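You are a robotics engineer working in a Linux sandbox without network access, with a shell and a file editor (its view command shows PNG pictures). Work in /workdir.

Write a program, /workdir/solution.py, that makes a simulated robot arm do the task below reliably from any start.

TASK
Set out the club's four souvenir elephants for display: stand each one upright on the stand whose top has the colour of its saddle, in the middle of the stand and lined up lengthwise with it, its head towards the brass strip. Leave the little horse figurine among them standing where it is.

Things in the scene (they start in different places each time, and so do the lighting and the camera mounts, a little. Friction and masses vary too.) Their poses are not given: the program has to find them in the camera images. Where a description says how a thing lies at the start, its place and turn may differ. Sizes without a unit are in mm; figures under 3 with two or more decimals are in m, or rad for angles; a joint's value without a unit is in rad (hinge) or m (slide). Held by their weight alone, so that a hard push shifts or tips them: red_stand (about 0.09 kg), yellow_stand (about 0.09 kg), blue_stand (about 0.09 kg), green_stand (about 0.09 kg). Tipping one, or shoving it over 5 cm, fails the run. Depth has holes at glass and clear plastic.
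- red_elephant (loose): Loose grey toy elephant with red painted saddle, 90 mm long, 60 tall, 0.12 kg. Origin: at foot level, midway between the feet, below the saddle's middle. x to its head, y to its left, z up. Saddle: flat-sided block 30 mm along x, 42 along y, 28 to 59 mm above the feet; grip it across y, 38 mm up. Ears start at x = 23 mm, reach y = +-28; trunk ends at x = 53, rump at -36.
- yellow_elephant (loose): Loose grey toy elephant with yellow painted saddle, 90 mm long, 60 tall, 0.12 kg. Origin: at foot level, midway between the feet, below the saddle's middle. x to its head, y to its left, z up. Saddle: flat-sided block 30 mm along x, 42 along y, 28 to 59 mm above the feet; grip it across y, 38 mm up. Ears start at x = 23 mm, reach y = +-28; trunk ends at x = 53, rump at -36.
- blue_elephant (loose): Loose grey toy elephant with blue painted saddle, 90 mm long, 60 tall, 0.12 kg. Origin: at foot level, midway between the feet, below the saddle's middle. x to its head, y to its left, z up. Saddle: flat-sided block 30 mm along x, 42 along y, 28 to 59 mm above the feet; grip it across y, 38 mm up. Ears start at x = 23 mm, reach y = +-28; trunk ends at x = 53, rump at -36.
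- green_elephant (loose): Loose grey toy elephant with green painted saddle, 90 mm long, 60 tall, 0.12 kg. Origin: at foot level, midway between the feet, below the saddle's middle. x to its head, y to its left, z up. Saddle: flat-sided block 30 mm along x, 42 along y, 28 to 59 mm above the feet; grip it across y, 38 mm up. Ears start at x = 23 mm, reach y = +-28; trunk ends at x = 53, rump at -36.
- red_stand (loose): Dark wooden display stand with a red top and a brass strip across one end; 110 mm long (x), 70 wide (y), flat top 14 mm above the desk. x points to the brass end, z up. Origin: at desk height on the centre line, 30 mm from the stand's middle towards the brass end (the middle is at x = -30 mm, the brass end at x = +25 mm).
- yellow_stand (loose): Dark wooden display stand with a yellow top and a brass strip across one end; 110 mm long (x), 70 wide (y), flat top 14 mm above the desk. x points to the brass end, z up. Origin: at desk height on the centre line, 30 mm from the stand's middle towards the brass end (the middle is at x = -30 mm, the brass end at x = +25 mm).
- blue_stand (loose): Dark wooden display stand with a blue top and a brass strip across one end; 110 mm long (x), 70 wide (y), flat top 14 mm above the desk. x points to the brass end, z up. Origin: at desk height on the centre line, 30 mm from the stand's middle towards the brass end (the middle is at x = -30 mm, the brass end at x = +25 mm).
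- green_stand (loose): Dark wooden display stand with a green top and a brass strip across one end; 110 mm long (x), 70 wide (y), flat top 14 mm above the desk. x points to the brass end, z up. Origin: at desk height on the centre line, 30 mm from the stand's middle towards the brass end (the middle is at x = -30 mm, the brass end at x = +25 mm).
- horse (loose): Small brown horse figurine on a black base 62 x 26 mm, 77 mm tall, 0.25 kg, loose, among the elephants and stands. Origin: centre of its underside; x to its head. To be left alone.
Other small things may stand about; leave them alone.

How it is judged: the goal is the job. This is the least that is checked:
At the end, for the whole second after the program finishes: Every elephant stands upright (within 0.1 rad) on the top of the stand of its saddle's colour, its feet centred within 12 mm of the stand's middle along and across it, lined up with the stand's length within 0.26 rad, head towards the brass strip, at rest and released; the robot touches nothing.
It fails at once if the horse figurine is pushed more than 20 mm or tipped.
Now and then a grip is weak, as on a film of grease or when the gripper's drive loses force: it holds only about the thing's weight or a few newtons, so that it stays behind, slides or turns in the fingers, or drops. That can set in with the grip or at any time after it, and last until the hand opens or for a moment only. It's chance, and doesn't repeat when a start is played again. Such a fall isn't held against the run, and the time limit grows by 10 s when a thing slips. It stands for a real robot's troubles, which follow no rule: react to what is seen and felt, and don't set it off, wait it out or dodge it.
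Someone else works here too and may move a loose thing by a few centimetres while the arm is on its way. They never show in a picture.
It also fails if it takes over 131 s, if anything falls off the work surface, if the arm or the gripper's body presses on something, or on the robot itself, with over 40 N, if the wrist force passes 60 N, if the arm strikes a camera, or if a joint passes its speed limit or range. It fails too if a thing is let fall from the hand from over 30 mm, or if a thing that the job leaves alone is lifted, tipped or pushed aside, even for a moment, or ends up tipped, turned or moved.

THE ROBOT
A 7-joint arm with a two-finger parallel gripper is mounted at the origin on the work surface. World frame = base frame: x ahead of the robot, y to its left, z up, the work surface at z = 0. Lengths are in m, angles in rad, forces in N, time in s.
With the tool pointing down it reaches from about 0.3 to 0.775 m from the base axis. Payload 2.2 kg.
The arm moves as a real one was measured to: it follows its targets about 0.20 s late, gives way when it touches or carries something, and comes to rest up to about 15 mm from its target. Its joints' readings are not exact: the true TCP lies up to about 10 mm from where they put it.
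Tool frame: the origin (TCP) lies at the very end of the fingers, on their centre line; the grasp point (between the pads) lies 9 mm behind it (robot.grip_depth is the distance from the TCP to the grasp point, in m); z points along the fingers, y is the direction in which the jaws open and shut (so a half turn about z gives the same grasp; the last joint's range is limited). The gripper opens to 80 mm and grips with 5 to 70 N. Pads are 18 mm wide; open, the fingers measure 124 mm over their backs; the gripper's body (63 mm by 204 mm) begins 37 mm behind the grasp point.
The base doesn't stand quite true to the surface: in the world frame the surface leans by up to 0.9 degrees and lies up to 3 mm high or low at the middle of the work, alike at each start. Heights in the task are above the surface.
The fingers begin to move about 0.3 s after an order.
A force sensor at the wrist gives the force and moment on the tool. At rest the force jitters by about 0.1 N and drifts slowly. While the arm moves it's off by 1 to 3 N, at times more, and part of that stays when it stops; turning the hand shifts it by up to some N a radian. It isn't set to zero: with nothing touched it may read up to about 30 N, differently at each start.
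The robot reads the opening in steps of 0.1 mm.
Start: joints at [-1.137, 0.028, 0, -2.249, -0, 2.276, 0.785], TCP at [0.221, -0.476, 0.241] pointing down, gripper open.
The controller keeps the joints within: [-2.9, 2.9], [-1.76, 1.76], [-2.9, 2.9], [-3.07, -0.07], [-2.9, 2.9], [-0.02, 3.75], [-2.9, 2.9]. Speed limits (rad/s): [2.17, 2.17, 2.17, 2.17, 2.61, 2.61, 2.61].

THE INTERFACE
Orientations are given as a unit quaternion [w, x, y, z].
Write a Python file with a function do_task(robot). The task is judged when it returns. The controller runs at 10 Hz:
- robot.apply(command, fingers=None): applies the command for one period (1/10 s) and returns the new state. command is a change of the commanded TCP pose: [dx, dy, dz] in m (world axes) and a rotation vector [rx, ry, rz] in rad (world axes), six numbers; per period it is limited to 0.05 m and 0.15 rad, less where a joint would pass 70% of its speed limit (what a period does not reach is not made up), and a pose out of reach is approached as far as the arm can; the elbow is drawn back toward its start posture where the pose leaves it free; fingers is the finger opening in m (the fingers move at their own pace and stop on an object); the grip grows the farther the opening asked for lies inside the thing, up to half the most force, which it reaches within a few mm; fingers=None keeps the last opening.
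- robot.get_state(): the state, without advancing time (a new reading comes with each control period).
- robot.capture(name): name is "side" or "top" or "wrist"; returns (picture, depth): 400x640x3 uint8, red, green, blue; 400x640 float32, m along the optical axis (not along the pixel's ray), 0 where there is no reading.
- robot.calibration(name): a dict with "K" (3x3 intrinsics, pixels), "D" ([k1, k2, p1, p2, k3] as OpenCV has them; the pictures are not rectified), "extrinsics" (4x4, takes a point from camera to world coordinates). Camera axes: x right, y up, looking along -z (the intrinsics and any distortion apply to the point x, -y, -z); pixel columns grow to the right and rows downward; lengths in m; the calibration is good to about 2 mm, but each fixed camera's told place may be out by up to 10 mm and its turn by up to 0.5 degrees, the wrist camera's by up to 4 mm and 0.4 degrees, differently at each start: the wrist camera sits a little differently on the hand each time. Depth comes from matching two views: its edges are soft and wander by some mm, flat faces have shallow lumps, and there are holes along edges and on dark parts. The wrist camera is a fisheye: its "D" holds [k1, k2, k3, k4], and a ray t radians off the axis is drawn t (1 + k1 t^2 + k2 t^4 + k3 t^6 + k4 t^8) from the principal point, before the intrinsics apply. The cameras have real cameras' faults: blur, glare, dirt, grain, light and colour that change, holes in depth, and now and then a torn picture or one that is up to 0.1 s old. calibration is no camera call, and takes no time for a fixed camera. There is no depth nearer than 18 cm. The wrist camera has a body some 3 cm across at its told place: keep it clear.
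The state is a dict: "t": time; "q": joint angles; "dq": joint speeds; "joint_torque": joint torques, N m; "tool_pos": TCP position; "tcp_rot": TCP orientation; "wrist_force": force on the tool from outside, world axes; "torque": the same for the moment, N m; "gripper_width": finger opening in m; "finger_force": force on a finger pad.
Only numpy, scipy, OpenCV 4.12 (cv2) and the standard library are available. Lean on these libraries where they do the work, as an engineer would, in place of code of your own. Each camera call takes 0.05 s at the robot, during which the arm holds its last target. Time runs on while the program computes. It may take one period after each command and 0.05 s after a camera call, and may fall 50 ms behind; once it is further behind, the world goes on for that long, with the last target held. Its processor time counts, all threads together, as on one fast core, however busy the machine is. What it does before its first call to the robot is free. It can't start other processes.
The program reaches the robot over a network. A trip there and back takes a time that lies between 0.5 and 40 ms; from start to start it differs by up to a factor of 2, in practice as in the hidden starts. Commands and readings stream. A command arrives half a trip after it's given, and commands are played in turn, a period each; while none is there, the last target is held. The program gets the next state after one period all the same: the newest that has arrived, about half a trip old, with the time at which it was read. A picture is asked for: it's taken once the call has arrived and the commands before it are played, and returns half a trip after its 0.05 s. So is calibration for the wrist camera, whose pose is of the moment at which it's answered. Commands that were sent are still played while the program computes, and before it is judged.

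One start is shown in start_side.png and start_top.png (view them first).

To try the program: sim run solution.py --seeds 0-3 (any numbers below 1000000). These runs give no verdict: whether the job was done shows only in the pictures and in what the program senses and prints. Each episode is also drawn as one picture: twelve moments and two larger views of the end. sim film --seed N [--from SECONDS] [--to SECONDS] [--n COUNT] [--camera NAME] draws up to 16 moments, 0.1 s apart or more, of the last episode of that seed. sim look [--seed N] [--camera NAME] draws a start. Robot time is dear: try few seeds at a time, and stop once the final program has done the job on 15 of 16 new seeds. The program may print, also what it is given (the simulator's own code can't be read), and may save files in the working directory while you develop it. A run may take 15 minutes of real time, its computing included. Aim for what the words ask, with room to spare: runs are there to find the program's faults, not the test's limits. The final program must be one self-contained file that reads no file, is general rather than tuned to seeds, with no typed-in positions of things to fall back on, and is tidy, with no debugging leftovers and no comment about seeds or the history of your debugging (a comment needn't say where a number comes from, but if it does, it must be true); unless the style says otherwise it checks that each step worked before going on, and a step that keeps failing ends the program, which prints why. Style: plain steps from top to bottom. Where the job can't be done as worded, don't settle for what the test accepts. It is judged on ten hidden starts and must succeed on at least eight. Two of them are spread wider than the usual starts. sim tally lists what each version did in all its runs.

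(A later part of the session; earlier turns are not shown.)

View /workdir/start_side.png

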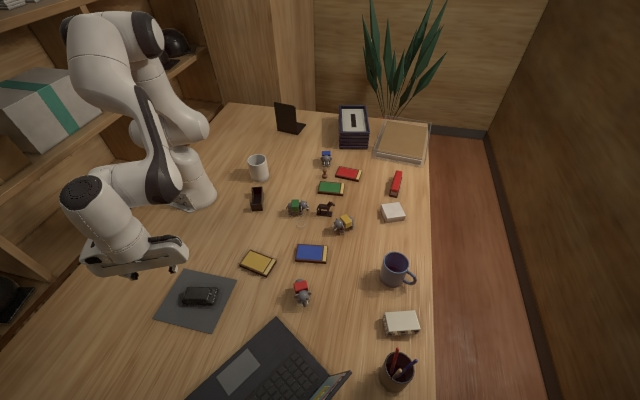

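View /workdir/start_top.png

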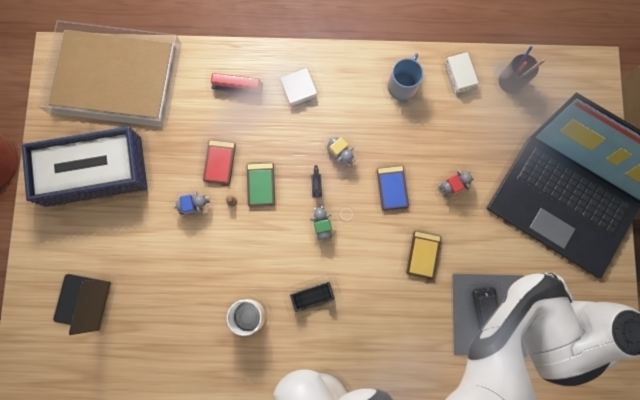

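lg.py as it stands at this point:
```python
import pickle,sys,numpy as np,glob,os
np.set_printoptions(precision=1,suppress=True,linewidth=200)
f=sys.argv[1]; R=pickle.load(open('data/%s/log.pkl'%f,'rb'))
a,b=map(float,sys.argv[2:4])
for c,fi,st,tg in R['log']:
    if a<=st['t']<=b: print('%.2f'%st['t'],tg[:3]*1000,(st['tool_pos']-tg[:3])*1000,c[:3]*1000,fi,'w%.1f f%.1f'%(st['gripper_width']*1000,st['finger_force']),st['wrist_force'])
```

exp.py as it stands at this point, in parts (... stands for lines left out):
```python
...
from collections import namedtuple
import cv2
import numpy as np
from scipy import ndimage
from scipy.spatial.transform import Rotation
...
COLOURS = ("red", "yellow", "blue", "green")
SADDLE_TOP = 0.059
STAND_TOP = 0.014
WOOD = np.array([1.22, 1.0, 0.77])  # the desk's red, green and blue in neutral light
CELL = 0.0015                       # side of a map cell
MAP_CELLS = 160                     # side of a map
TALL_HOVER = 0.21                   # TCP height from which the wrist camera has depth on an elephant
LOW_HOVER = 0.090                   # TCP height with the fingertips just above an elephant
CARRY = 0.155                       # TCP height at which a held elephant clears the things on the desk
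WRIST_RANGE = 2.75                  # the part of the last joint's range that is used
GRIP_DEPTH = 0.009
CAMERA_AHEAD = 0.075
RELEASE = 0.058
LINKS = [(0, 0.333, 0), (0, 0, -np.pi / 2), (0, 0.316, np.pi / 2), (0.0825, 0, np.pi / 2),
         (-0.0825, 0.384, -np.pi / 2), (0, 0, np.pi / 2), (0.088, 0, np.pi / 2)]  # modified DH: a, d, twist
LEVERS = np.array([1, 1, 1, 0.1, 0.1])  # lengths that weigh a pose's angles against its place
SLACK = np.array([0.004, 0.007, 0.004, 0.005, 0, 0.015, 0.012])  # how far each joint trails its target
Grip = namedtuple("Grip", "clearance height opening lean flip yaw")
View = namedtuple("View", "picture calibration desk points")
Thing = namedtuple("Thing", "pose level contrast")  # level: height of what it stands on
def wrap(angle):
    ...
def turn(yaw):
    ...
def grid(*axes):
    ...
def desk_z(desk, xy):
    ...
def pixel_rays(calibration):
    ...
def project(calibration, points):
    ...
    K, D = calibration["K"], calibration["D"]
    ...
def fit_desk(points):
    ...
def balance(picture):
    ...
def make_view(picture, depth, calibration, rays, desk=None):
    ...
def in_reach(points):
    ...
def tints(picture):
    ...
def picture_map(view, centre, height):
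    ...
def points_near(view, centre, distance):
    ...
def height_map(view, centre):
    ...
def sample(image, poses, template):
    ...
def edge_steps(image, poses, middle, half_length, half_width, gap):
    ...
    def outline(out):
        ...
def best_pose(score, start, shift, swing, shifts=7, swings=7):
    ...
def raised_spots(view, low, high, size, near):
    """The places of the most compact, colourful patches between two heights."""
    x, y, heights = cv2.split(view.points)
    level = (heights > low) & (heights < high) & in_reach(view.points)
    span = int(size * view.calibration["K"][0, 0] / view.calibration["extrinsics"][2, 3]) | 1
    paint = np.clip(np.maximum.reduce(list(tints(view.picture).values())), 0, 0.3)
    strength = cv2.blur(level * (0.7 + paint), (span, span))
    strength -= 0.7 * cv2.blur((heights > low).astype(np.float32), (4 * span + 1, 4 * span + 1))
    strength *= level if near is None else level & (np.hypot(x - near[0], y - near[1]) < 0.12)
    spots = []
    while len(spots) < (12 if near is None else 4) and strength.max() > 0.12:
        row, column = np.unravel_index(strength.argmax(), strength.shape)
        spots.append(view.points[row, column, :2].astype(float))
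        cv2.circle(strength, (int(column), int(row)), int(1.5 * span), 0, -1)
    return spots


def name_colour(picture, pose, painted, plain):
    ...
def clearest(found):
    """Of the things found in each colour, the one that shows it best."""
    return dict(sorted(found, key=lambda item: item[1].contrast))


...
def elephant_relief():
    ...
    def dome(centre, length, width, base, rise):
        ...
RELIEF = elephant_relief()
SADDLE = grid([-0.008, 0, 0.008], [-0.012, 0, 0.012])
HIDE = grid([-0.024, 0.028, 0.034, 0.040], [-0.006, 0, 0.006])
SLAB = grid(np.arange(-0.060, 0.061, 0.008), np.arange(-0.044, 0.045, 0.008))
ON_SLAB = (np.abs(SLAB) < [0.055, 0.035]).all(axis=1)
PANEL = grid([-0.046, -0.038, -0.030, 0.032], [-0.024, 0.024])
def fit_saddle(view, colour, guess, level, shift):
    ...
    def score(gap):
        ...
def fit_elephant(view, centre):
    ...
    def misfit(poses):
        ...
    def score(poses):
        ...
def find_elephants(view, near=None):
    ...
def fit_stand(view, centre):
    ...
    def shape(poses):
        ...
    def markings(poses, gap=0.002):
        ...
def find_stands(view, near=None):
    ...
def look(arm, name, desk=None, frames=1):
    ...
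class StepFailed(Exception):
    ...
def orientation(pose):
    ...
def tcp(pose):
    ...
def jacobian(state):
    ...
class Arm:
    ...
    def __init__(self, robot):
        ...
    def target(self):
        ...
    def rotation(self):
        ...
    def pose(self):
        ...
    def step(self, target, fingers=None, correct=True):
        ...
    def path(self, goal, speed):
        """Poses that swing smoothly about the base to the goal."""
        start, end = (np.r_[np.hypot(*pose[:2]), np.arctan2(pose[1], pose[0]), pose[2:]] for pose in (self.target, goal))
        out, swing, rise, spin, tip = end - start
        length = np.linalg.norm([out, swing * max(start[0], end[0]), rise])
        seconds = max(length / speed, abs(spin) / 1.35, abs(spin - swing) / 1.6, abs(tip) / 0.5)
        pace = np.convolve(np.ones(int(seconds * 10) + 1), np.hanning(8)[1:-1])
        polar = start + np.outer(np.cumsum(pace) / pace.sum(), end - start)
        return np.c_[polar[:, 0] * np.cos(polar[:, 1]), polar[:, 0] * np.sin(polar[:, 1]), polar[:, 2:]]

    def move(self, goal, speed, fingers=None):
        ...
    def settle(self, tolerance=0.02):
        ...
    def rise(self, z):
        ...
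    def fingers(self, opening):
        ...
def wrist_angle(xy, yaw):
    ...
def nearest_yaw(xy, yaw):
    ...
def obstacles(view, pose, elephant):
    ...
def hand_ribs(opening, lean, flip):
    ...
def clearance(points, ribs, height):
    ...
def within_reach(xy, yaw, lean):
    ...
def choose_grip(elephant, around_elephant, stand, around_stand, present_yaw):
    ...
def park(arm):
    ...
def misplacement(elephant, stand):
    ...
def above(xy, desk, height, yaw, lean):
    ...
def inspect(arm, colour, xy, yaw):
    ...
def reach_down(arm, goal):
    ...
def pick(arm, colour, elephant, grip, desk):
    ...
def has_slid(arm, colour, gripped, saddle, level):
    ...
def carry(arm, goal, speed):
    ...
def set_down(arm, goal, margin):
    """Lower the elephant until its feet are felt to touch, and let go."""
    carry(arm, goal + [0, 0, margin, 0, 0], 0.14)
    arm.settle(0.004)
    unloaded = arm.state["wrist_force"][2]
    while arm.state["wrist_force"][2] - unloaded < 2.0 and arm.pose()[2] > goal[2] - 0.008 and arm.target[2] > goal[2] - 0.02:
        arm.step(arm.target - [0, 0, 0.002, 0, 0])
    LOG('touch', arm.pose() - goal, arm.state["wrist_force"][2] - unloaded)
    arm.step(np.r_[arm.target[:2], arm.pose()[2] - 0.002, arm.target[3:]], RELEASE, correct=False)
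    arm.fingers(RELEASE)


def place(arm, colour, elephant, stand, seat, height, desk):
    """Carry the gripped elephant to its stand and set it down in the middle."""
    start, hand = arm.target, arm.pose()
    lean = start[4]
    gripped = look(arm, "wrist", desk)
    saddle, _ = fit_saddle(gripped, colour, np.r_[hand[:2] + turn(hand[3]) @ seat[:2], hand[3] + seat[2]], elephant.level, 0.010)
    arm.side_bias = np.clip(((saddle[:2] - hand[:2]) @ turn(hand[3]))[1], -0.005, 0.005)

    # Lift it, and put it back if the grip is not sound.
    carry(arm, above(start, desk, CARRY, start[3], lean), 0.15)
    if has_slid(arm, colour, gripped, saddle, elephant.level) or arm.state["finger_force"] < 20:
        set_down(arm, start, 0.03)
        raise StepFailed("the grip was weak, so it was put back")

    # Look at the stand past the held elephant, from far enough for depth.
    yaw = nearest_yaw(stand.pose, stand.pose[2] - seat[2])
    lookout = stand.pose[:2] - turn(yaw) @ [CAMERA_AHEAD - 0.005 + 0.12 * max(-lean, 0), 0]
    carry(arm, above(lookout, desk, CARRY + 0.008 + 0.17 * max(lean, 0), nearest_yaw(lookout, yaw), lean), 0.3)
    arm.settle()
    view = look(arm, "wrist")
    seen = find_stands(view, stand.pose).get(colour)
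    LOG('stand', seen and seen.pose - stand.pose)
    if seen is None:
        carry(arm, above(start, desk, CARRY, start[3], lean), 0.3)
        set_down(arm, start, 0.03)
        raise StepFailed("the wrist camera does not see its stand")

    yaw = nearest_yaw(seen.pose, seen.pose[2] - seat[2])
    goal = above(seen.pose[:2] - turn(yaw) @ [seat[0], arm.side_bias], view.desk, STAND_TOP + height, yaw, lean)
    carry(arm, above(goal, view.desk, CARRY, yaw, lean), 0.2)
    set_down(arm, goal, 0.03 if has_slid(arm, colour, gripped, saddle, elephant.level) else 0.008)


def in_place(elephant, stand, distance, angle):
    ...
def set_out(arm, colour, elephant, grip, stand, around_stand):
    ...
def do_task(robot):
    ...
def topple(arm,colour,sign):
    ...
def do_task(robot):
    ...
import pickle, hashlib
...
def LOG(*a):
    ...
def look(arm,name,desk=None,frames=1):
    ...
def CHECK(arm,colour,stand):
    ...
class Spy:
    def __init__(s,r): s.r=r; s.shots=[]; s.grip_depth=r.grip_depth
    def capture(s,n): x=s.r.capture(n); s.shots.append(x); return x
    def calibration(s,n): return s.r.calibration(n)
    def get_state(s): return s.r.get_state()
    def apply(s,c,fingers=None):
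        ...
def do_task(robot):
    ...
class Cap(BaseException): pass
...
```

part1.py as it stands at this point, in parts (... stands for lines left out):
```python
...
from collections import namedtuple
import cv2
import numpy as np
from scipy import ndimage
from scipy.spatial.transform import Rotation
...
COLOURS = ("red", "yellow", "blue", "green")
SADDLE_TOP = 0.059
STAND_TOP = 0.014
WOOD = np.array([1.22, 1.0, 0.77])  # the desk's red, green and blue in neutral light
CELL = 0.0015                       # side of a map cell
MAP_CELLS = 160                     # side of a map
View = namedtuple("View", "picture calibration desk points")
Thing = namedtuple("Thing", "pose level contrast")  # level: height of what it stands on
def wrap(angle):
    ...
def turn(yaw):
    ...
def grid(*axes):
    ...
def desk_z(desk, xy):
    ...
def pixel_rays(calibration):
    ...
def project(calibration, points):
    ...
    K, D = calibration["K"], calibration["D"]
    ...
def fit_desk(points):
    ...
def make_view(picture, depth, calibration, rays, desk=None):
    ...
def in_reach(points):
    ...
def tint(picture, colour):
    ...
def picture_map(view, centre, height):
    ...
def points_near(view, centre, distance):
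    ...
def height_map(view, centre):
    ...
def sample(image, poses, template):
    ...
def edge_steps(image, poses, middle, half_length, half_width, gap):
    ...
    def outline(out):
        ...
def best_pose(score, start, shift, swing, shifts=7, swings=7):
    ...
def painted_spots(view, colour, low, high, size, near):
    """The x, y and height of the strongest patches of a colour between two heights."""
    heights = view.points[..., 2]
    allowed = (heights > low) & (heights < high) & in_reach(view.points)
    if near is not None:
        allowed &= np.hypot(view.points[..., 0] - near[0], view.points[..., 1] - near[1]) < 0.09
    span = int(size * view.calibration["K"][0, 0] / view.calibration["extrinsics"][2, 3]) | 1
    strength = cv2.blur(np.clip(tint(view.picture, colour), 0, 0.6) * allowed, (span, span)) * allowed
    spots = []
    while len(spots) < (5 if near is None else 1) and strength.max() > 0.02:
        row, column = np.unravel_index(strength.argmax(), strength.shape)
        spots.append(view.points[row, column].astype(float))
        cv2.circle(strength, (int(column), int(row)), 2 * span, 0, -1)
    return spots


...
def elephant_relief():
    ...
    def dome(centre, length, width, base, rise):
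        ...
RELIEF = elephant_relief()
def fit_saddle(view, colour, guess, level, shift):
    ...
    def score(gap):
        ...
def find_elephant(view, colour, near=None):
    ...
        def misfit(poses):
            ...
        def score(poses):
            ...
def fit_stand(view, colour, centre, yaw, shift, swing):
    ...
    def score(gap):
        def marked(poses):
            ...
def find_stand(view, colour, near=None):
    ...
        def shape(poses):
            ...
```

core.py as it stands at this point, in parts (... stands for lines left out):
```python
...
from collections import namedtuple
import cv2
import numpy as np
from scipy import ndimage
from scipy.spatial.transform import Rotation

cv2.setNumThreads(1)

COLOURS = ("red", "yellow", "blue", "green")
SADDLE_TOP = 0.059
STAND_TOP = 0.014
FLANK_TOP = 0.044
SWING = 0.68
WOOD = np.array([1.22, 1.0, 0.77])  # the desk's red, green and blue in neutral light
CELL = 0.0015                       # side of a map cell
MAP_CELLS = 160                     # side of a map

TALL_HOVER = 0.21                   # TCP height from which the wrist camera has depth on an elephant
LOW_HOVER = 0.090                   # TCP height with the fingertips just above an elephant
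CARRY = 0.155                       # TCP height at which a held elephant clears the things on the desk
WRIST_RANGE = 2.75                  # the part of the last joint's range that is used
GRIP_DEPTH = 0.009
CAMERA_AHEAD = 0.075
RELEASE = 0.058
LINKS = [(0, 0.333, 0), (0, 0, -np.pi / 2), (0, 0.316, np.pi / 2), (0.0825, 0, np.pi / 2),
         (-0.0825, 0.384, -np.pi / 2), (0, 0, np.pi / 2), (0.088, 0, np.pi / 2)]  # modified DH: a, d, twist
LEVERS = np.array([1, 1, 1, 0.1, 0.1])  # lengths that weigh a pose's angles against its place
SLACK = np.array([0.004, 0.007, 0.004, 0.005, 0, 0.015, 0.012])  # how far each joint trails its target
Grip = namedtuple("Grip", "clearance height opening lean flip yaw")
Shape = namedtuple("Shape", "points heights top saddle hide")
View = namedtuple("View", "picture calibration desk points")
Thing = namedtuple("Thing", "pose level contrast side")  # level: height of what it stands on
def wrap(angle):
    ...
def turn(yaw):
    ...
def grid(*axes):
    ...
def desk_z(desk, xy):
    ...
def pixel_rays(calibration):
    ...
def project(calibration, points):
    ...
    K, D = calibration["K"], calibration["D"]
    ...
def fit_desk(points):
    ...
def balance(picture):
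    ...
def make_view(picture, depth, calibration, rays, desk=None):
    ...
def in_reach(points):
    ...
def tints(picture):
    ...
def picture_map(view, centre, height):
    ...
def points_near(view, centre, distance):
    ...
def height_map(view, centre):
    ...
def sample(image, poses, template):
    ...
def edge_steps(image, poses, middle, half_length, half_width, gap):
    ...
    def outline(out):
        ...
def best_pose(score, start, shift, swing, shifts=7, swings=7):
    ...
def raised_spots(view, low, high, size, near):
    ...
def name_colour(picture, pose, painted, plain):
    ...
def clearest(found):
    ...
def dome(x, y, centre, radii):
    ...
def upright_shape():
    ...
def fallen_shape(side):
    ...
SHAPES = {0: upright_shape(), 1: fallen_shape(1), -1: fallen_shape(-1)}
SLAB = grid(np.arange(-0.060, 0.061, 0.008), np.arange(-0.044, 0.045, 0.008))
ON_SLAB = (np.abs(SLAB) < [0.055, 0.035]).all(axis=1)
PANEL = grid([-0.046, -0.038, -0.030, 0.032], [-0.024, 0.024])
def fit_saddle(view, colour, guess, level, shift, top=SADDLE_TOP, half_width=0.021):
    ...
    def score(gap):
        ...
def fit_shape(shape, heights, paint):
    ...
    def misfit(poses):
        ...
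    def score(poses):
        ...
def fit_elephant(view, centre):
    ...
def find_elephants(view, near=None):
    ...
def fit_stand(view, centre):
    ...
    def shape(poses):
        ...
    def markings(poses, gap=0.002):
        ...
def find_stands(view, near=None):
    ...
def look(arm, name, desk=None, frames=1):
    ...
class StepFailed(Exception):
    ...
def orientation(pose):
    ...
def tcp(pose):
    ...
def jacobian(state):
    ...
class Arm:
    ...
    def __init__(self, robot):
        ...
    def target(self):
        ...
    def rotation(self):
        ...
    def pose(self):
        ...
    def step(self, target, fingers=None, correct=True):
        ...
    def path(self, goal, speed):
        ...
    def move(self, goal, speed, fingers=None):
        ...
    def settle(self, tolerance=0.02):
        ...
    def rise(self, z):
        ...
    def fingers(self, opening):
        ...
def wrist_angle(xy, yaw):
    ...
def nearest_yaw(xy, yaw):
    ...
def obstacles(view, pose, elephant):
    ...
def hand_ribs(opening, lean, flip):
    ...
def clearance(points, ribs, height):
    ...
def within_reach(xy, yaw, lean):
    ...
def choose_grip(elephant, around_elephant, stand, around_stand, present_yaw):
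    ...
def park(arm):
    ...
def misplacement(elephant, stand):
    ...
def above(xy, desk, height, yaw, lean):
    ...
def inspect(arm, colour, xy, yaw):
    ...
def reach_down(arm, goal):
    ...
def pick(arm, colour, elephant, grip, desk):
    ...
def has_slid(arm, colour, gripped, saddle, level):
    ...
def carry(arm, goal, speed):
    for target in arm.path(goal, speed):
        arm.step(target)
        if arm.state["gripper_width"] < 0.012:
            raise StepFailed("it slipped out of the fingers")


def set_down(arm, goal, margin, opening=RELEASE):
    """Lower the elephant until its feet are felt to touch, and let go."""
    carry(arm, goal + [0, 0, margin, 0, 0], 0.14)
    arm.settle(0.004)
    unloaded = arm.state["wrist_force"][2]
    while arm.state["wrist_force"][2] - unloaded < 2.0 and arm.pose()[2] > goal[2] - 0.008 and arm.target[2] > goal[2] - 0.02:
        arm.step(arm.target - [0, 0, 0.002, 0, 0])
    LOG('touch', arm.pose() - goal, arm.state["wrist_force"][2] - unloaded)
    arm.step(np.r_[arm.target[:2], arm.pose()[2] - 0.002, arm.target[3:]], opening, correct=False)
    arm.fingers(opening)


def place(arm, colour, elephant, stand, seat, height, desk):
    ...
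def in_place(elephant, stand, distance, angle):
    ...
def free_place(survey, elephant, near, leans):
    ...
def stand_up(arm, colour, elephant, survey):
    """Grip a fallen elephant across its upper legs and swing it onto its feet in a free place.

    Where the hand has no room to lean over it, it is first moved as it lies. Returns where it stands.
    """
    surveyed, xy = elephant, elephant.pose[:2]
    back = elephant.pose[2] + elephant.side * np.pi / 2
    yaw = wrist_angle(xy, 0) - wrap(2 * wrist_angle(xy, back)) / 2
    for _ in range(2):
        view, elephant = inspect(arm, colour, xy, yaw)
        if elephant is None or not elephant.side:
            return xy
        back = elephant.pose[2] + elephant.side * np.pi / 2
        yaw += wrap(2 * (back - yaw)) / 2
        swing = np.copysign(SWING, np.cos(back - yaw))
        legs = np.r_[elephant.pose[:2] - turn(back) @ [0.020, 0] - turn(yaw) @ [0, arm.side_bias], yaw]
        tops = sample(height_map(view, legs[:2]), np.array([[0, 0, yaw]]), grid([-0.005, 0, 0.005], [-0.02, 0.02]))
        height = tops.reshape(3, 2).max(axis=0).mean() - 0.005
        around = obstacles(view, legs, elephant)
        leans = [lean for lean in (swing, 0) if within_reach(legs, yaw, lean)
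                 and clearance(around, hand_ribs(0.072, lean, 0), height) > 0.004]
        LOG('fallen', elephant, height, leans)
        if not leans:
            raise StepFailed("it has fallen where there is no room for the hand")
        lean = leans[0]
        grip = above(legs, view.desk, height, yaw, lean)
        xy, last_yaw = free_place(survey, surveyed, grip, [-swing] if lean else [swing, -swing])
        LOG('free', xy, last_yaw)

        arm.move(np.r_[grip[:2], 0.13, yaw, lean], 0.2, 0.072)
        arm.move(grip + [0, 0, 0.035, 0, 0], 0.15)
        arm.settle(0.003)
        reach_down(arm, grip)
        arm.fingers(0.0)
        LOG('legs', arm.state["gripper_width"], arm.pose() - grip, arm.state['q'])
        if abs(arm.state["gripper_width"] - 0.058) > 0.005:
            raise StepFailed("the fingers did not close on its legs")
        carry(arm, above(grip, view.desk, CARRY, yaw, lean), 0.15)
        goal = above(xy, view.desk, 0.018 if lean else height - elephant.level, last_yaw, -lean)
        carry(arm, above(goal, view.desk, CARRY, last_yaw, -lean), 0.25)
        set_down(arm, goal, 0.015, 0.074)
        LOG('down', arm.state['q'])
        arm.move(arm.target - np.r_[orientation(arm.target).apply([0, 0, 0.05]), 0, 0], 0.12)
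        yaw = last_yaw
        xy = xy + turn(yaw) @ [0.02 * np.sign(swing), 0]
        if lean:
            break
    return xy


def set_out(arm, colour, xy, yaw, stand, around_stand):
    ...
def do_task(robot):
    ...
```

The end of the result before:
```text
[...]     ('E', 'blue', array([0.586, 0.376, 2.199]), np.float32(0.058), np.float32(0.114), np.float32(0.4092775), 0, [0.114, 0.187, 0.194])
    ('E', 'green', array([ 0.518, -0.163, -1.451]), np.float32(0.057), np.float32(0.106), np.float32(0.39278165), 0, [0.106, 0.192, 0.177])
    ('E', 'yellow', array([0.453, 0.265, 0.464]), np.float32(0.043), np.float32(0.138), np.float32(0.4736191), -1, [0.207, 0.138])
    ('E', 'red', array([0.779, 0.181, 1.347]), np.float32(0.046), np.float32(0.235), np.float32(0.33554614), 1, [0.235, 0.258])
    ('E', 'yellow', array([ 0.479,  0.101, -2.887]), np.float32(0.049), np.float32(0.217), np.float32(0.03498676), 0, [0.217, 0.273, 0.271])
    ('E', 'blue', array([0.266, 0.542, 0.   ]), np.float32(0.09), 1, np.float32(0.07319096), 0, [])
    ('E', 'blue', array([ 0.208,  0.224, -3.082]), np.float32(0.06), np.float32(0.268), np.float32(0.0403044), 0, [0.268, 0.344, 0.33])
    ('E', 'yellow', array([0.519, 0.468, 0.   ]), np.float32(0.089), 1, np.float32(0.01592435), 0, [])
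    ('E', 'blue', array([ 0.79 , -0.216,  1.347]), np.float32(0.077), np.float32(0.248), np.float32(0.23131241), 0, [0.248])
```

```bash
cd /workdir; python3 - <<'E'
s=open('core.py').read()
s=s.replace('''    """Of the things found in each colour, the one that shows it best."""
    return dict(sorted(found, key=lambda item: item[1].contrast))''','''    """The clearest thing of each colour, one to a place."""
    things = {}
    for colour, thing in sorted(found, key=lambda item: -item[1].contrast):
        if all(np.linalg.norm(thing.pose[:2] - other.pose[:2]) > 0.04 for other in things.values()):
            things.setdefault(colour, thing)
    return things''')
s=s.replace('''    strength *= level if near is None else level & (np.hypot(x - near[0], y - near[1]) < 0.12)
''','''    if near is not None:
        strength -= 3 * np.hypot(x - near[0], y - near[1])
    strength = np.where(level, strength, 0).astype(np.float32)
''')
open('core.py','w').write(s)
E
mk(){ (cat core.py topple.py; cat <<E
_task=do_task
def do_task(robot):
    global Arm
    arm=Arm(robot)
    topple(arm,'$1',$2); park(arm)
    Arm=lambda r:arm
    _task(robot)
E
cat wrap.py; echo CAP=$3) > exp.py; }; declare -f mk > mk.sh; mk yellow 1 55; sim run exp.py --seeds 12 | cut -c1-220
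```

```text
seed 12: ran (56.4 s, 1.43 s of it while the program computed)
  peaks (forces smoothed over 0.04 s; joint_speed as a share of its limit): {'wrist_N': 3.14, 'joint_speed': 0.62}
  printed:
    down 0.032000000000000015
    14.6 job yellow [0.4204 0.2809 0.6583] [0.0231 0.046  0.068  0.     0.     0.6583]
    17.5 fallen Thing(pose=array([0.426 , 0.2726, 0.6883]), level=0.0, contrast=0.65586513, side=-1) 0.0374879 [-0.68, 0]
    17.5 free [0.42 0.3 ] 2.2591148575128552
    23.7 legs 0.05694 [ 0.0001  0.0005  0.0008  0.007  -0.0047] [ 0.1906  0.5387  0.2526 -2.1892  0.7843  2.3453 -1.7201]
    31.4 touch [-0.0006 -0.0009 -0.0033  0.0005  0.0066] 2.946460726249632
    32.1 down [ 1.0301  0.6018 -0.2585 -2.1727 -0.9231  2.4439  0.1601]
    36.4 hover yellow [0.4415 0.2825 0.7883] [0.0231 0.046  0.068  0.     0.     0.7883]
    39.8 low [0.0013 0.0037 0.03  ] [0.5026 0.5157 0.4872 0.4283] [-0.0047 -0.0014 -0.0077 -0.007   0.0091]
    42.1 seat [-0.002  0.     0.   ] [ 0.0015  0.0014 -0.0008 -0.0007 -0.004 ] 0.041756 34.94435906410217
    yellow elephant: it slipped out of the fingers
    45.6 hover yellow [0.4434 0.2852 0.8025] [0.0231 0.046  0.068  0.     0.     0.8025]
    47.5 low [-0.0007  0.0013  0.02  ] [0.4819 0.4824 0.4585 0.4177] [ 0.0015  0.0037 -0.0011  0.0028 -0.0132]
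    49.8 seat [-0.0016 -0.0005  0.    ] [ 0.0009  0.0014 -0.0007 -0.0003 -0.0014] 0.041756 34.95763421058655
    yellow elephant: it slipped out of the fingers
    53.3 hover yellow [0.4422 0.2861 0.8225] [0.0231 0.046  0.068  0.     0.     0.8225]
    dev time cap
    rec 14ac32_4
seed 12 drawn, picture: /workdir/pics/film_33_12.png
1 run
```

```bash
cd /workdir; python3 lg.py 14ac32_4 41.9 44 | cut -c1-125; python3 lg.py 14ac32_4 49.6 51.5| cut -c1-125;  sim film --seed 12 --from 21 --to 36 --n 16 --camera side; python3 - <<'E'
import pickle,numpy as np
np.set_printoptions(precision=1,suppress=True)
L=pickle.load(open('data/14ac32_4/log.pkl','rb'))['log']
for c,f,st,tg in L[::2]:
    if 19<st['t']<34: print('%.1f'%st['t'],tg*[1000,1000,1000,1,1],(st['tool_pos']-tg[:3])*1000,st['wrist_force'],'%.1f'%(st['gripper_width']*1000))
E
```

```text
41.92 [442.8 286.2  52.2] [ 1.6  1.2 -9.8] [0. 0. 0.] 0.0 w45.7 f0.5 [ 6.1 23.4 -4.9]
42.02 [442.8 286.2  52.2] [ 1.5  1.4 -9.8] [0. 0. 0.] 0.0 w41.8 f34.9 [ 6.7 22.8 -5.4]
42.12 [442.8 286.2  52.2] [ 1.6  1.4 -9.8] [0. 0. 0.] 0.0 w41.8 f34.9 [ 6.5 23.  -5.2]
42.33 [442.8 286.2  52.9] [  1.6   1.3 -10.6] [-1.4 -1.   1.1] None w42.0 f3.7 [ 6.5 22.9 -5.3]
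42.42 [442.8 286.2  56. ] [  1.6   1.3 -13.7] [-1.4 -0.8  6. ] None w42.0 f3.7 [ 6.5 22.9 -5.4]
42.52 [442.8 286.2  62.8] [  1.6   1.3 -20.5] [-2.9 -1.9  7.6] None w42.0 f3.7 [ 6.3 22.9 -5.5]
42.62 [442.8 286.2  73.3] [  1.6   1.4 -30.5] [-1.8 -1.3 10.2] None w42.0 f3.7 [ 6.7 22.7 -6.6]
42.73 [442.8 286.2  86.2] [  1.1   1.  -40.3] [-0.3 -0.3 13. ] None w42.0 f3.7 [ 6.5 21.8 -6.9]
42.83 [442.8 286.2  99.8] [  1.2   1.  -46.5] [ 0.2 -0.  13.8] None w41.9 f3.7 [ 7.1 22.4 -6.5]
42.92 [442.8 286.2 113.5] [  1.9   1.8 -48.5] [ 0.1 -0.1 13.8] None w39.1 f0.0 [ 7.5 21.9 -6.3]
43.02 [442.8 286.2 127.1] [  3.    2.7 -47.7] [-0.  -0.2 13.8] None w19.1 f0.0 [ 8.  22.7 -5.8]
43.12 [442.8 286.2 140. ] [  3.8   3.5 -45.2] [-0.1 -0.2 13.1] None w3.2 f0.0 [ 6.6 22.3 -4.8]
43.23 [442.8 286.2 140. ] [  4.2   3.9 -30.1] [0. 0. 0.] 0.068 w0.4 f0.0 [ 7.3 22.5 -5.1]
43.33 [442.8 286.2 140. ] [  4.4   4.1 -16.9] [0. 0. 0.] 0.068 w0.4 f0.0 [ 6.2 22.3 -4. ]
43.42 [442.8 286.2 140. ] [ 4.6  4.2 -9.4] [0. 0. 0.] 0.068 w0.4 f0.0 [ 6.  22.1 -4.6]
43.52 [442.8 286.2 140. ] [ 4.2  3.8 -7.6] [0. 0. 0.] 0.068 w3.8 f0.0 [ 7.1 22.5 -5.3]
43.62 [442.8 286.2 140. ] [ 3.3  3.1 -8.5] [0. 0. 0.] 0.068 w12.8 f0.0 [ 6.9 22.9 -5.2]
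43.73 [442.8 286.2 140. ] [ 2.5  2.5 -9.2] [0. 0. 0.] 0.068 w22.8 f0.0 [ 7.  22.8 -5.5]
43.83 [442.8 286.2 140. ] [ 2.2  2.3 -9.5] [0. 0. 0.] 0.068 w32.8 f0.0 [ 7.1 22.7 -5.6]
43.92 [442.8 286.2 140. ] [ 2.2  2.3 -9.5] [0. 0. 0.] 0.068 w42.8 f0.0 [ 7.1 22.9 -5.6]
49.65 [442.5 286.9  53.2] [ 0.9  1.4 -9.7] [0. 0. 0.] 0.0 w41.8 f35.0 [ 6.6 22.7 -5. ]
49.75 [442.5 286.9  53.2] [ 0.9  1.4 -9.7] [0. 0. 0.] 0.0 w41.8 f35.0 [ 6.8 22.8 -5.5]
49.97 [442.5 286.9  53.9] [  0.9   1.4 -10.4] [-2.3 -1.6  1. ] None w41.9 f6.1 [ 6.8 22.6 -5.2]
50.07 [442.5 286.9  57. ] [  0.9   1.4 -13.5] [-1.2 -0.9  5.9] None w41.9 f6.1 [ 6.6 22.5 -5.4]
50.17 [442.5 286.9  63.8] [  0.9   1.4 -20.3] [-2.8 -1.9  7.6] None w41.9 f6.1 [ 6.8 22.5 -5.3]
50.27 [442.5 286.9  74.3] [  0.9   1.3 -30.5] [-1.8 -1.2 10.2] None w41.9 f6.1 [ 6.9 22.8 -6.3]
50.37 [442.5 286.9  87.2] [  0.2   0.9 -41. ] [-0.5 -0.3 13. ] None w41.9 f6.1 [ 7.6 22.5 -7.2]
50.47 [442.5 286.9 100.9] [  0.1   0.8 -47.8] [ 0.1  0.1 13.9] None w41.9 f6.1 [ 7.2 22.9 -7.1]
50.57 [442.5 286.9 114.5] [  0.8   1.4 -50.1] [-0.  -0.  13.9] None w39.7 f0.0 [ 7.7 23.1 -5.5]
50.67 [442.5 286.9 128.1] [  2.    2.3 -49.2] [-0.1 -0.1 13.7] None w19.7 f0.0 [ 7.4 22.8 -5.4]
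50.77 [442.5 286.9 141. ] [  3.    2.9 -46.4] [-0.1 -0.1 13.1] None w3.4 f0.0 [ 6.2 23.  -6.3]
50.87 [442.5 286.9 141. ] [  3.4   3.2 -31.1] [0. 0. 0.] 0.068 w0.4 f0.0 [ 8.6 22.9 -5. ]
50.97 [442.5 286.9 141. ] [  3.7   3.4 -17.8] [0. 0. 0.] 0.068 w0.4 f0.0 [ 7.5 22.5 -4.6]
51.07 [442.5 286.9 141. ] [  3.8   3.5 -10.3] [0. 0. 0.] 0.068 w0.4 f0.0 [ 7.2 22.1 -5. ]
51.17 [442.5 286.9 141. ] [ 3.4  3.2 -8.5] [0. 0. 0.] 0.068 w3.8 f0.0 [ 6.9 22.8 -5.2]
51.27 [442.5 286.9 141. ] [ 2.3  2.5 -9.4] [0. 0. 0.] 0.068 w12.8 f0.0 [ 6.4 22.6 -5.9]
51.37 [442.5 286.9 141. ] [  1.5   2.  -10.2] [0. 0. 0.] 0.068 w22.8 f0.0 [ 6.8 22.7 -5.5]
51.47 [442.5 286.9 141. ] [  1.3   1.8 -10.4] [0. 0. 0.] 0.068 w32.8 f0.0 [ 7.  22.8 -5.6]
picture: /workdir/pics/part_1_12.png
19.1 [420.4 280.1 144.3   2.3  -0.6] [-2.8 -4.4  1.3] [ 6.7 23.4 -5.3] 72.0
19.3 [415.5 285.6 134.5   2.3  -0.6] [-3.8 -2.4  0.1] [ 7.8 24.1 -5.1] 72.0
19.5 [413.5 287.9 130.3   2.3  -0.7] [-6.   1.1 -5.8] [ 6.3 22.9 -5.8] 72.0
19.7 [413.3 288.1 129.3   2.3  -0.7] [ -6.1   4.4 -10.9] [ 7.2 22.8 -5.9] 72.0
19.9 [413.3 288.1 119.8   2.3  -0.7] [-3.8  5.9 -1.1] [ 7.1 23.  -5.6] 72.0
20.1 [413.3 288.1  98.    2.3  -0.7] [-0.4  5.2 18.4] [ 6.8 23.  -4.3] 72.0
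20.3 [413.3 288.1  81.4   2.3  -0.7] [-1.5  4.4 16.4] [ 7.1 22.8 -4.6] 72.0
20.5 [413.3 288.1  77.7   2.3  -0.7] [-4.1  3.7 -2.1] [ 7.4 23.6 -6. ] 72.0
20.7 [413.3 288.1  77.7   2.3  -0.7] [ -3.    4.4 -10.9] [ 7.2 22.8 -6. ] 72.0
20.9 [413.3 288.1  77.7   2.3  -0.7] [ -1.    5.9 -10.1] [ 6.5 23.7 -5.6] 72.0
21.1 [413.3 288.1  77.7   2.3  -0.7] [-0.4  6.8 -9.4] [ 6.5 23.1 -5.8] 72.0
21.3 [413.3 288.1  77.7   2.3  -0.7] [-0.1  7.2 -8.9] [ 6.7 22.8 -5.5] 72.0
21.5 [413.3 288.1  77.7   2.3  -0.7] [ 0.4  7.4 -8.4] [ 6.9 22.9 -5.9] 72.0
21.7 [413.3 288.1  75.8   2.3  -0.7] [ 0.6  7.8 -6.1] [ 6.8 22.9 -5.6] 72.0
21.9 [413.3 288.1  66.9   2.3  -0.7] [-0.2  7.5  1.9] [ 7.2 23.2 -5.4] 72.0
22.1 [413.3 288.1  53.6   2.3  -0.7] [-2.2  6.  10.7] [ 7.  23.3 -5.3] 72.0
22.3 [413.3 288.1  44.7   2.3  -0.7] [-4.6  5.   7.3] [ 5.9 22.5 -5.6] 72.0
22.5 [413.3 288.1  42.7   2.3  -0.7] [-8.   3.6 -3.3] [ 7.  22.4 -6.7] 72.0
22.7 [413.3 288.1  42.7   2.3  -0.7] [-7.5  4.2 -7.6] [ 6.7 22.6 -6.3] 72.0
22.9 [413.3 288.1  42.7   2.3  -0.7] [-3.9  5.4 -6.3] [ 7.  22.8 -5.3] 72.0
23.1 [413.3 288.1  42.7   2.3  -0.7] [-3.   5.  -5.7] [ 6.5 23.  -5.5] 72.0
23.3 [413.3 288.1  42.7   2.3  -0.7] [-3.5  4.9 -6.1] [ 6.6 22.8 -5.3] 72.0
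23.5 [413.3 288.1  42.7   2.3  -0.7] [-3.6  4.9 -6.3] [ 6.8 22.8 -5.6] 59.6
23.7 [413.3 288.1  42.7   2.3  -0.7] [-3.5  4.9 -6.2] [ 6.7 22.8 -5.7] 56.9
23.9 [413.3 288.1  46.9   2.3  -0.7] [ -3.5   4.9 -10.3] [ 6.9 23.  -6.1] 56.9
24.1 [413.3 288.1  65.6   2.3  -0.7] [ -3.6   5.8 -28.2] [ 6.6 23.2 -7.4] 56.9
24.3 [413.3 288.1  94.1   2.3  -0.7] [ -4.3   9.  -47.2] [ 6.8 22.5 -7.7] 56.9
24.5 [413.3 288.1 123.5   2.3  -0.7] [  0.2  11.8 -48.6] [ 6.8 24.2 -7.2] 56.9
24.7 [413.3 288.1 148.7   2.3  -0.7] [  2.5  12.5 -40.8] [ 7.6 23.2 -5.9] 56.9
24.9 [413.3 288.1 159.4   2.3  -0.7] [  1.3  12.5 -23.6] [ 7.  23.7 -7.3] 56.9
25.1 [413.3 288.1 160.2   2.3  -0.7] [-1.1 11.7 -9.4] [ 7.  23.5 -6.6] 56.9
25.3 [413.5 288.4 160.2   2.3  -0.6] [-3.4  7.6 -7.2] [ 6.7 22.8 -7.3] 56.9
25.5 [413.9 289.1 160.3   2.3  -0.6] [-0.9  1.7 -8.9] [ 6.4 23.  -6.5] 56.9
25.7 [414.4 290.  160.3   2.3  -0.5] [  0.6   2.9 -10.9] [ 6.9 23.1 -7.4] 56.9
25.9 [414.9 290.8 160.3   2.3  -0.4] [ -0.6   5.9 -10.4] [ 6.7 24.  -6.9] 56.9
26.1 [415.4 291.7 160.3   2.3  -0.3] [ 0.   3.  -9.5] [ 8.1 22.7 -6.7] 56.9
26.3 [415.8 292.5 160.3   2.3  -0.2] [ 1.  -0.4 -9.4] [ 6.3 23.3 -6.5] 56.9
26.5 [416.3 293.4 160.3   2.3  -0.1] [ 0.4 -0.4 -9.3] [ 7.4 23.  -6.4] 56.9
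26.7 [416.8 294.2 160.3   2.3   0. ] [-0.2 -0.2 -9.1] [ 7.  23.6 -6.7] 56.9
26.9 [417.3 295.1 160.4   2.3   0.1] [-0.2 -1.1 -8.8] [ 7.1 22.7 -6.5] 56.9
27.1 [417.8 295.9 160.4   2.3   0.2] [ 0.3 -1.2 -8.3] [ 7.3 23.5 -6.6] 56.9
27.3 [418.2 296.8 160.4   2.3   0.3] [-2.6 -3.  -8.9] [ 7.5 23.2 -7.2] 56.9
27.5 [418.7 297.6 160.4   2.3   0.4] [-7.6 -8.5 -9.8] [ 6.2 23.6 -7.6] 56.9
27.7 [419.2 298.5 160.4   2.3   0.5] [ -8.1 -11.4  -8.5] [ 6.2 23.2 -7.5] 56.9
27.9 [419.6 299.3 160.4   2.3   0.6] [ -5.8 -11.3  -7.6] [ 6.3 22.8 -6.6] 56.9
28.1 [419.9 299.9 160.4   2.3   0.7] [ -3.6 -10.4  -7.4] [ 7.3 23.1 -7.5] 56.9
28.3 [420.  300.  160.4   2.3   0.7] [-1.8 -8.2 -8. ] [ 7.1 22.6 -6.7] 56.9
28.5 [420.  300.  156.6   2.3   0.7] [ 1.1 -6.1 -4.4] [ 6.4 23.1 -7.1] 56.9
28.7 [420.  300.  139.4   2.3   0.7] [ 3.8 -5.7 12.5] [ 7.1 23.  -6.5] 56.9
28.9 [420.  300.  113.    2.3   0.7] [ 3.1 -2.8 26.4] [ 6.7 22.9 -6.3] 56.9
29.1 [420.  300.   85.9   2.3   0.7] [ 0.6 -4.2 27. ] [ 6.9 23.4 -5.7] 56.9
29.3 [420.  300.   59.5   2.3   0.7] [-0.3 -5.3 24.9] [ 7.1 23.  -7.3] 56.9
29.5 [420.  300.   42.3   2.3   0.7] [-0.  -5.3 15.9] [ 7.1 24.  -6.4] 56.9
29.7 [420.  300.   38.4   2.3   0.7] [ 0.4 -5.2 -0.6] [ 6.9 23.4 -7.9] 56.9
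29.9 [420.  300.   38.4   2.3   0.7] [ 2.4 -4.1 -8.8] [ 7.2 22.3 -7.4] 56.9
30.1 [420.  300.   38.4   2.3   0.7] [ 5.2 -3.  -8.7] [ 6.9 23.2 -7. ] 56.9
30.3 [420.  300.   36.4   2.3   0.7] [ 6.7 -3.  -5.8] [ 6.9 23.  -7.5] 56.9
30.5 [420.  300.   32.4   2.3   0.7] [ 7.  -2.1 -1.4] [ 6.5 22.9 -7.2] 56.9
30.7 [420.  300.   28.4   2.3   0.7] [ 6.5 -2.2 -0.6] [ 6.9 23.4 -6.8] 56.9
30.9 [420.  300.   24.4   2.3   0.7] [ 5.3 -4.2 -2.7] [ 6.6 23.  -7.1] 56.9
31.1 [420.  300.   20.4   2.3   0.7] [ 3.8 -5.5 -3.7] [ 7.1 23.2 -6.8] 56.9
31.3 [420.  300.   16.4   2.3   0.7] [ 2.9 -5.5 -2.6] [ 6.8 23.2 -5.6] 56.9
31.5 [420.  300.   18.1   2.3   0.7] [ 3.3 -5.1 -5.5] [ 5.9 22.8 -3.9] 56.9
31.7 [420.  300.   18.1   2.3   0.7] [ 3.9 -5.  -5.3] [ 6.7 22.3 -4.9] 56.9
31.9 [420.  300.   18.1   2.3   0.7] [ 4.3 -4.5 -5.4] [ 6.6 22.3 -5.5] 69.3
32.1 [420.  300.   18.1   2.3   0.7] [ 4.3 -4.1 -5.8] [ 7.  22.9 -5.5] 73.9
32.3 [418.9 301.4  20.3   2.3   0.7] [ 5.4 -5.3 -7.9] [ 6.9 22.6 -5.5] 74.0
32.5 [413.9 307.7  30.2   2.3   0.7] [ 10.  -11.  -17.2] [ 7.1 22.8 -6.4] 74.0
32.7 [406.4 316.9  44.9   2.3   0.7] [ 14.1 -14.2 -27.4] [ 6.2 23.4 -6.1] 74.0
32.9 [401.2 322.9  54.8   2.3   0.7] [ 12.5  -8.5 -23.3] [ 6.6 23.  -5.5] 74.0
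33.1 [400.  324.3  57.    2.3   0.7] [  9.1  -0.3 -11.2] [ 7.2 23.7 -5.3] 74.0
33.3 [400.  324.3  61.8   2.3   0.7] [  6.4   0.3 -10.9] [ 7.  23.6 -6.2] 74.0
33.5 [400.  324.3  83.4   2.3   0.7] [  3.5  -2.7 -30.6] [ 7.1 22.6 -6. ] 74.0
33.7 [400.  324.3 111.7   2.3   0.7] [  6.2  -2.5 -42.4] [ 7.8 23.8 -6. ] 74.0
33.9 [400.  324.3 124.1   2.3   0.7] [  9.5  -0.2 -24.6] [ 7.7 22.3 -4.9] 74.0
```

```bash
cd /workdir; python3 - <<'E'
s=open('core.py').read()
old=s[s.index("    # Lift it, and put it back"):s.index("    # Look at the stand past")]
s=s.replace(old,'''    # Lift it, and put it back if the grip is not sound.
    for target in arm.path(above(start, desk, CARRY, start[3], lean), 0.15):
        arm.step(target)
        if arm.state["finger_force"] < FIRM:
            break
    if arm.state["finger_force"] < FIRM or has_slid(arm, colour, gripped, saddle, elephant.level):
        set_down(arm, start, min(0.03, arm.target[2] - start[2]), 0.001)
        raise StepFailed("the grip was weak, so it was put back")

''')
s=s.replace("def set_down(arm, goal, margin, opening=RELEASE):","def set_down(arm, goal, margin, overrun=0.006, opening=RELEASE):").replace("arm.pose()[2] > goal[2] - 0.008","arm.pose()[2] > goal[2] - overrun")
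s=s.replace("set_down(arm, goal, 0.015, 0.074)","set_down(arm, goal, 0.012, 0.006, 0.074)").replace("        set_down(arm, start, 0.03)\n","        set_down(arm, start, 0.03, 0.001)\n")
s=s.replace("SWING = 0.68\n","SWING = 0.68\nFIRM = 20\n").replace("abs(tip) / 0.5)","abs(tip) / 0.65)")
open('core.py','w').write(s)
E
. mk.sh; mk yellow -1 72; sim run exp.py --seeds 7 | cut -c1-200 | grep -v -e ' low ' -e ' seat ' -e ' held'; mk yellow 1 66; sim run exp.py --seeds 10 | cut -c1-200| grep -v -e ' low ' -e ' seat ' -e ' held'
```

```text
seed 7: ran (73.42 s, 2.04 s of it while the program computed)
  peaks (forces smoothed over 0.04 s; joint_speed as a share of its limit): {'wrist_N': 5.22, 'joint_speed': 0.7}
  printed:
    down 0.006
    13.9 job blue [ 0.5554 -0.3693  2.1091] [0.03   0.042  0.068  0.     0.     2.1091]
    19.1 hover blue [ 0.557  -0.3747  2.2391] [0.03   0.042  0.068  0.     0.     2.2391]
    27.4 stand [ 0.0068 -0.004   0.02  ]
    31.1 touch [-0.0011  0.0008 -0.0003 -0.0005  0.0024] 4.943606940442866
    34.1 off [-0.0008  0.0024 -0.0055]
    34.1 job red [ 0.6982  0.1458 -2.5133] [0.03   0.042  0.068  0.     3.1416 0.6283]
    37.1 hover red [ 0.7041  0.1422 -2.5333] [0.03   0.042  0.068  0.     3.1416 0.6083]
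    45.7 stand [0.0131 0.0041 0.0133]
    49.2 touch [-0.0021 -0.002   0.002  -0.0041 -0.0028] 4.958961403201794
    51.8 off [ 0.0037 -0.0033  0.0278]
    51.8 job yellow [0.5487 0.0427 2.3191] [ 0.03    0.042   0.068   0.      3.1416 -0.8225]
    56.0 hover yellow [0.5561 0.0443 2.3733] [ 0.03    0.042   0.068   0.      3.1416 -0.7683]
    62.9 touch [-0.0022  0.0003  0.0026 -0.0023  0.002 ] 4.493824025124971
    yellow elephant: the grip was weak, so it was put back
    66.5 hover yellow [0.5547 0.0445 2.3733] [ 0.03    0.042   0.068   0.      3.1416 -0.7683]
    dev time cap
    rec 729a07_1
seed 7 drawn, picture: /workdir/pics/film_34_7.png
1 run
seed 10: ran (67.35 s, 1.97 s of it while the program computed)
  peaks (forces smoothed over 0.04 s; joint_speed as a share of its limit): {'wrist_N': 5.18, 'joint_speed': 0.69}
  printed:
    down 0.006
    13.3 job blue [ 0.5937  0.3301 -2.9474] [0.03   0.042  0.068  0.     0.     3.3358]
    16.8 hover blue [ 0.6024  0.323  -2.8574] [0.03   0.042  0.068  0.     0.     3.4258]
    27.2 stand [ 0.0092 -0.0119  0.0067]
    31.1 touch [ 0.0001  0.0004 -0.0032 -0.002  -0.0037] 5.844929074859113
    34.1 off [-0.0007  0.0021 -0.0067]
    34.1 job yellow [ 0.5211  0.0644 -1.5408] [ 0.03    0.042   0.068   0.      0.     -1.5408]
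    37.1 hover yellow [ 0.5364  0.0615 -1.4408] [ 0.03    0.042   0.068   0.      0.     -1.4408]
    45.1 stand [ 0.0125 -0.0017  0.01  ]
    48.6 touch [-0.0005 -0.0002  0.0003  0.005  -0.0019] 2.6610042235920766
    51.6 off [-0.0016 -0.0016 -0.0022]
    51.6 job green [0.4517 0.3067 0.4042] [0.0254 0.042  0.068  0.     0.     0.4042]
    53.4 hover green [0.4598 0.3083 0.3542] [0.0227 0.042  0.068  0.     0.     0.3542]
    62.5 stand [ 0.0112 -0.0096  0.01  ]
    dev time cap
    rec c70bfd_1
seed 10 drawn, picture: /workdir/pics/film_35_10.png
1 run
```

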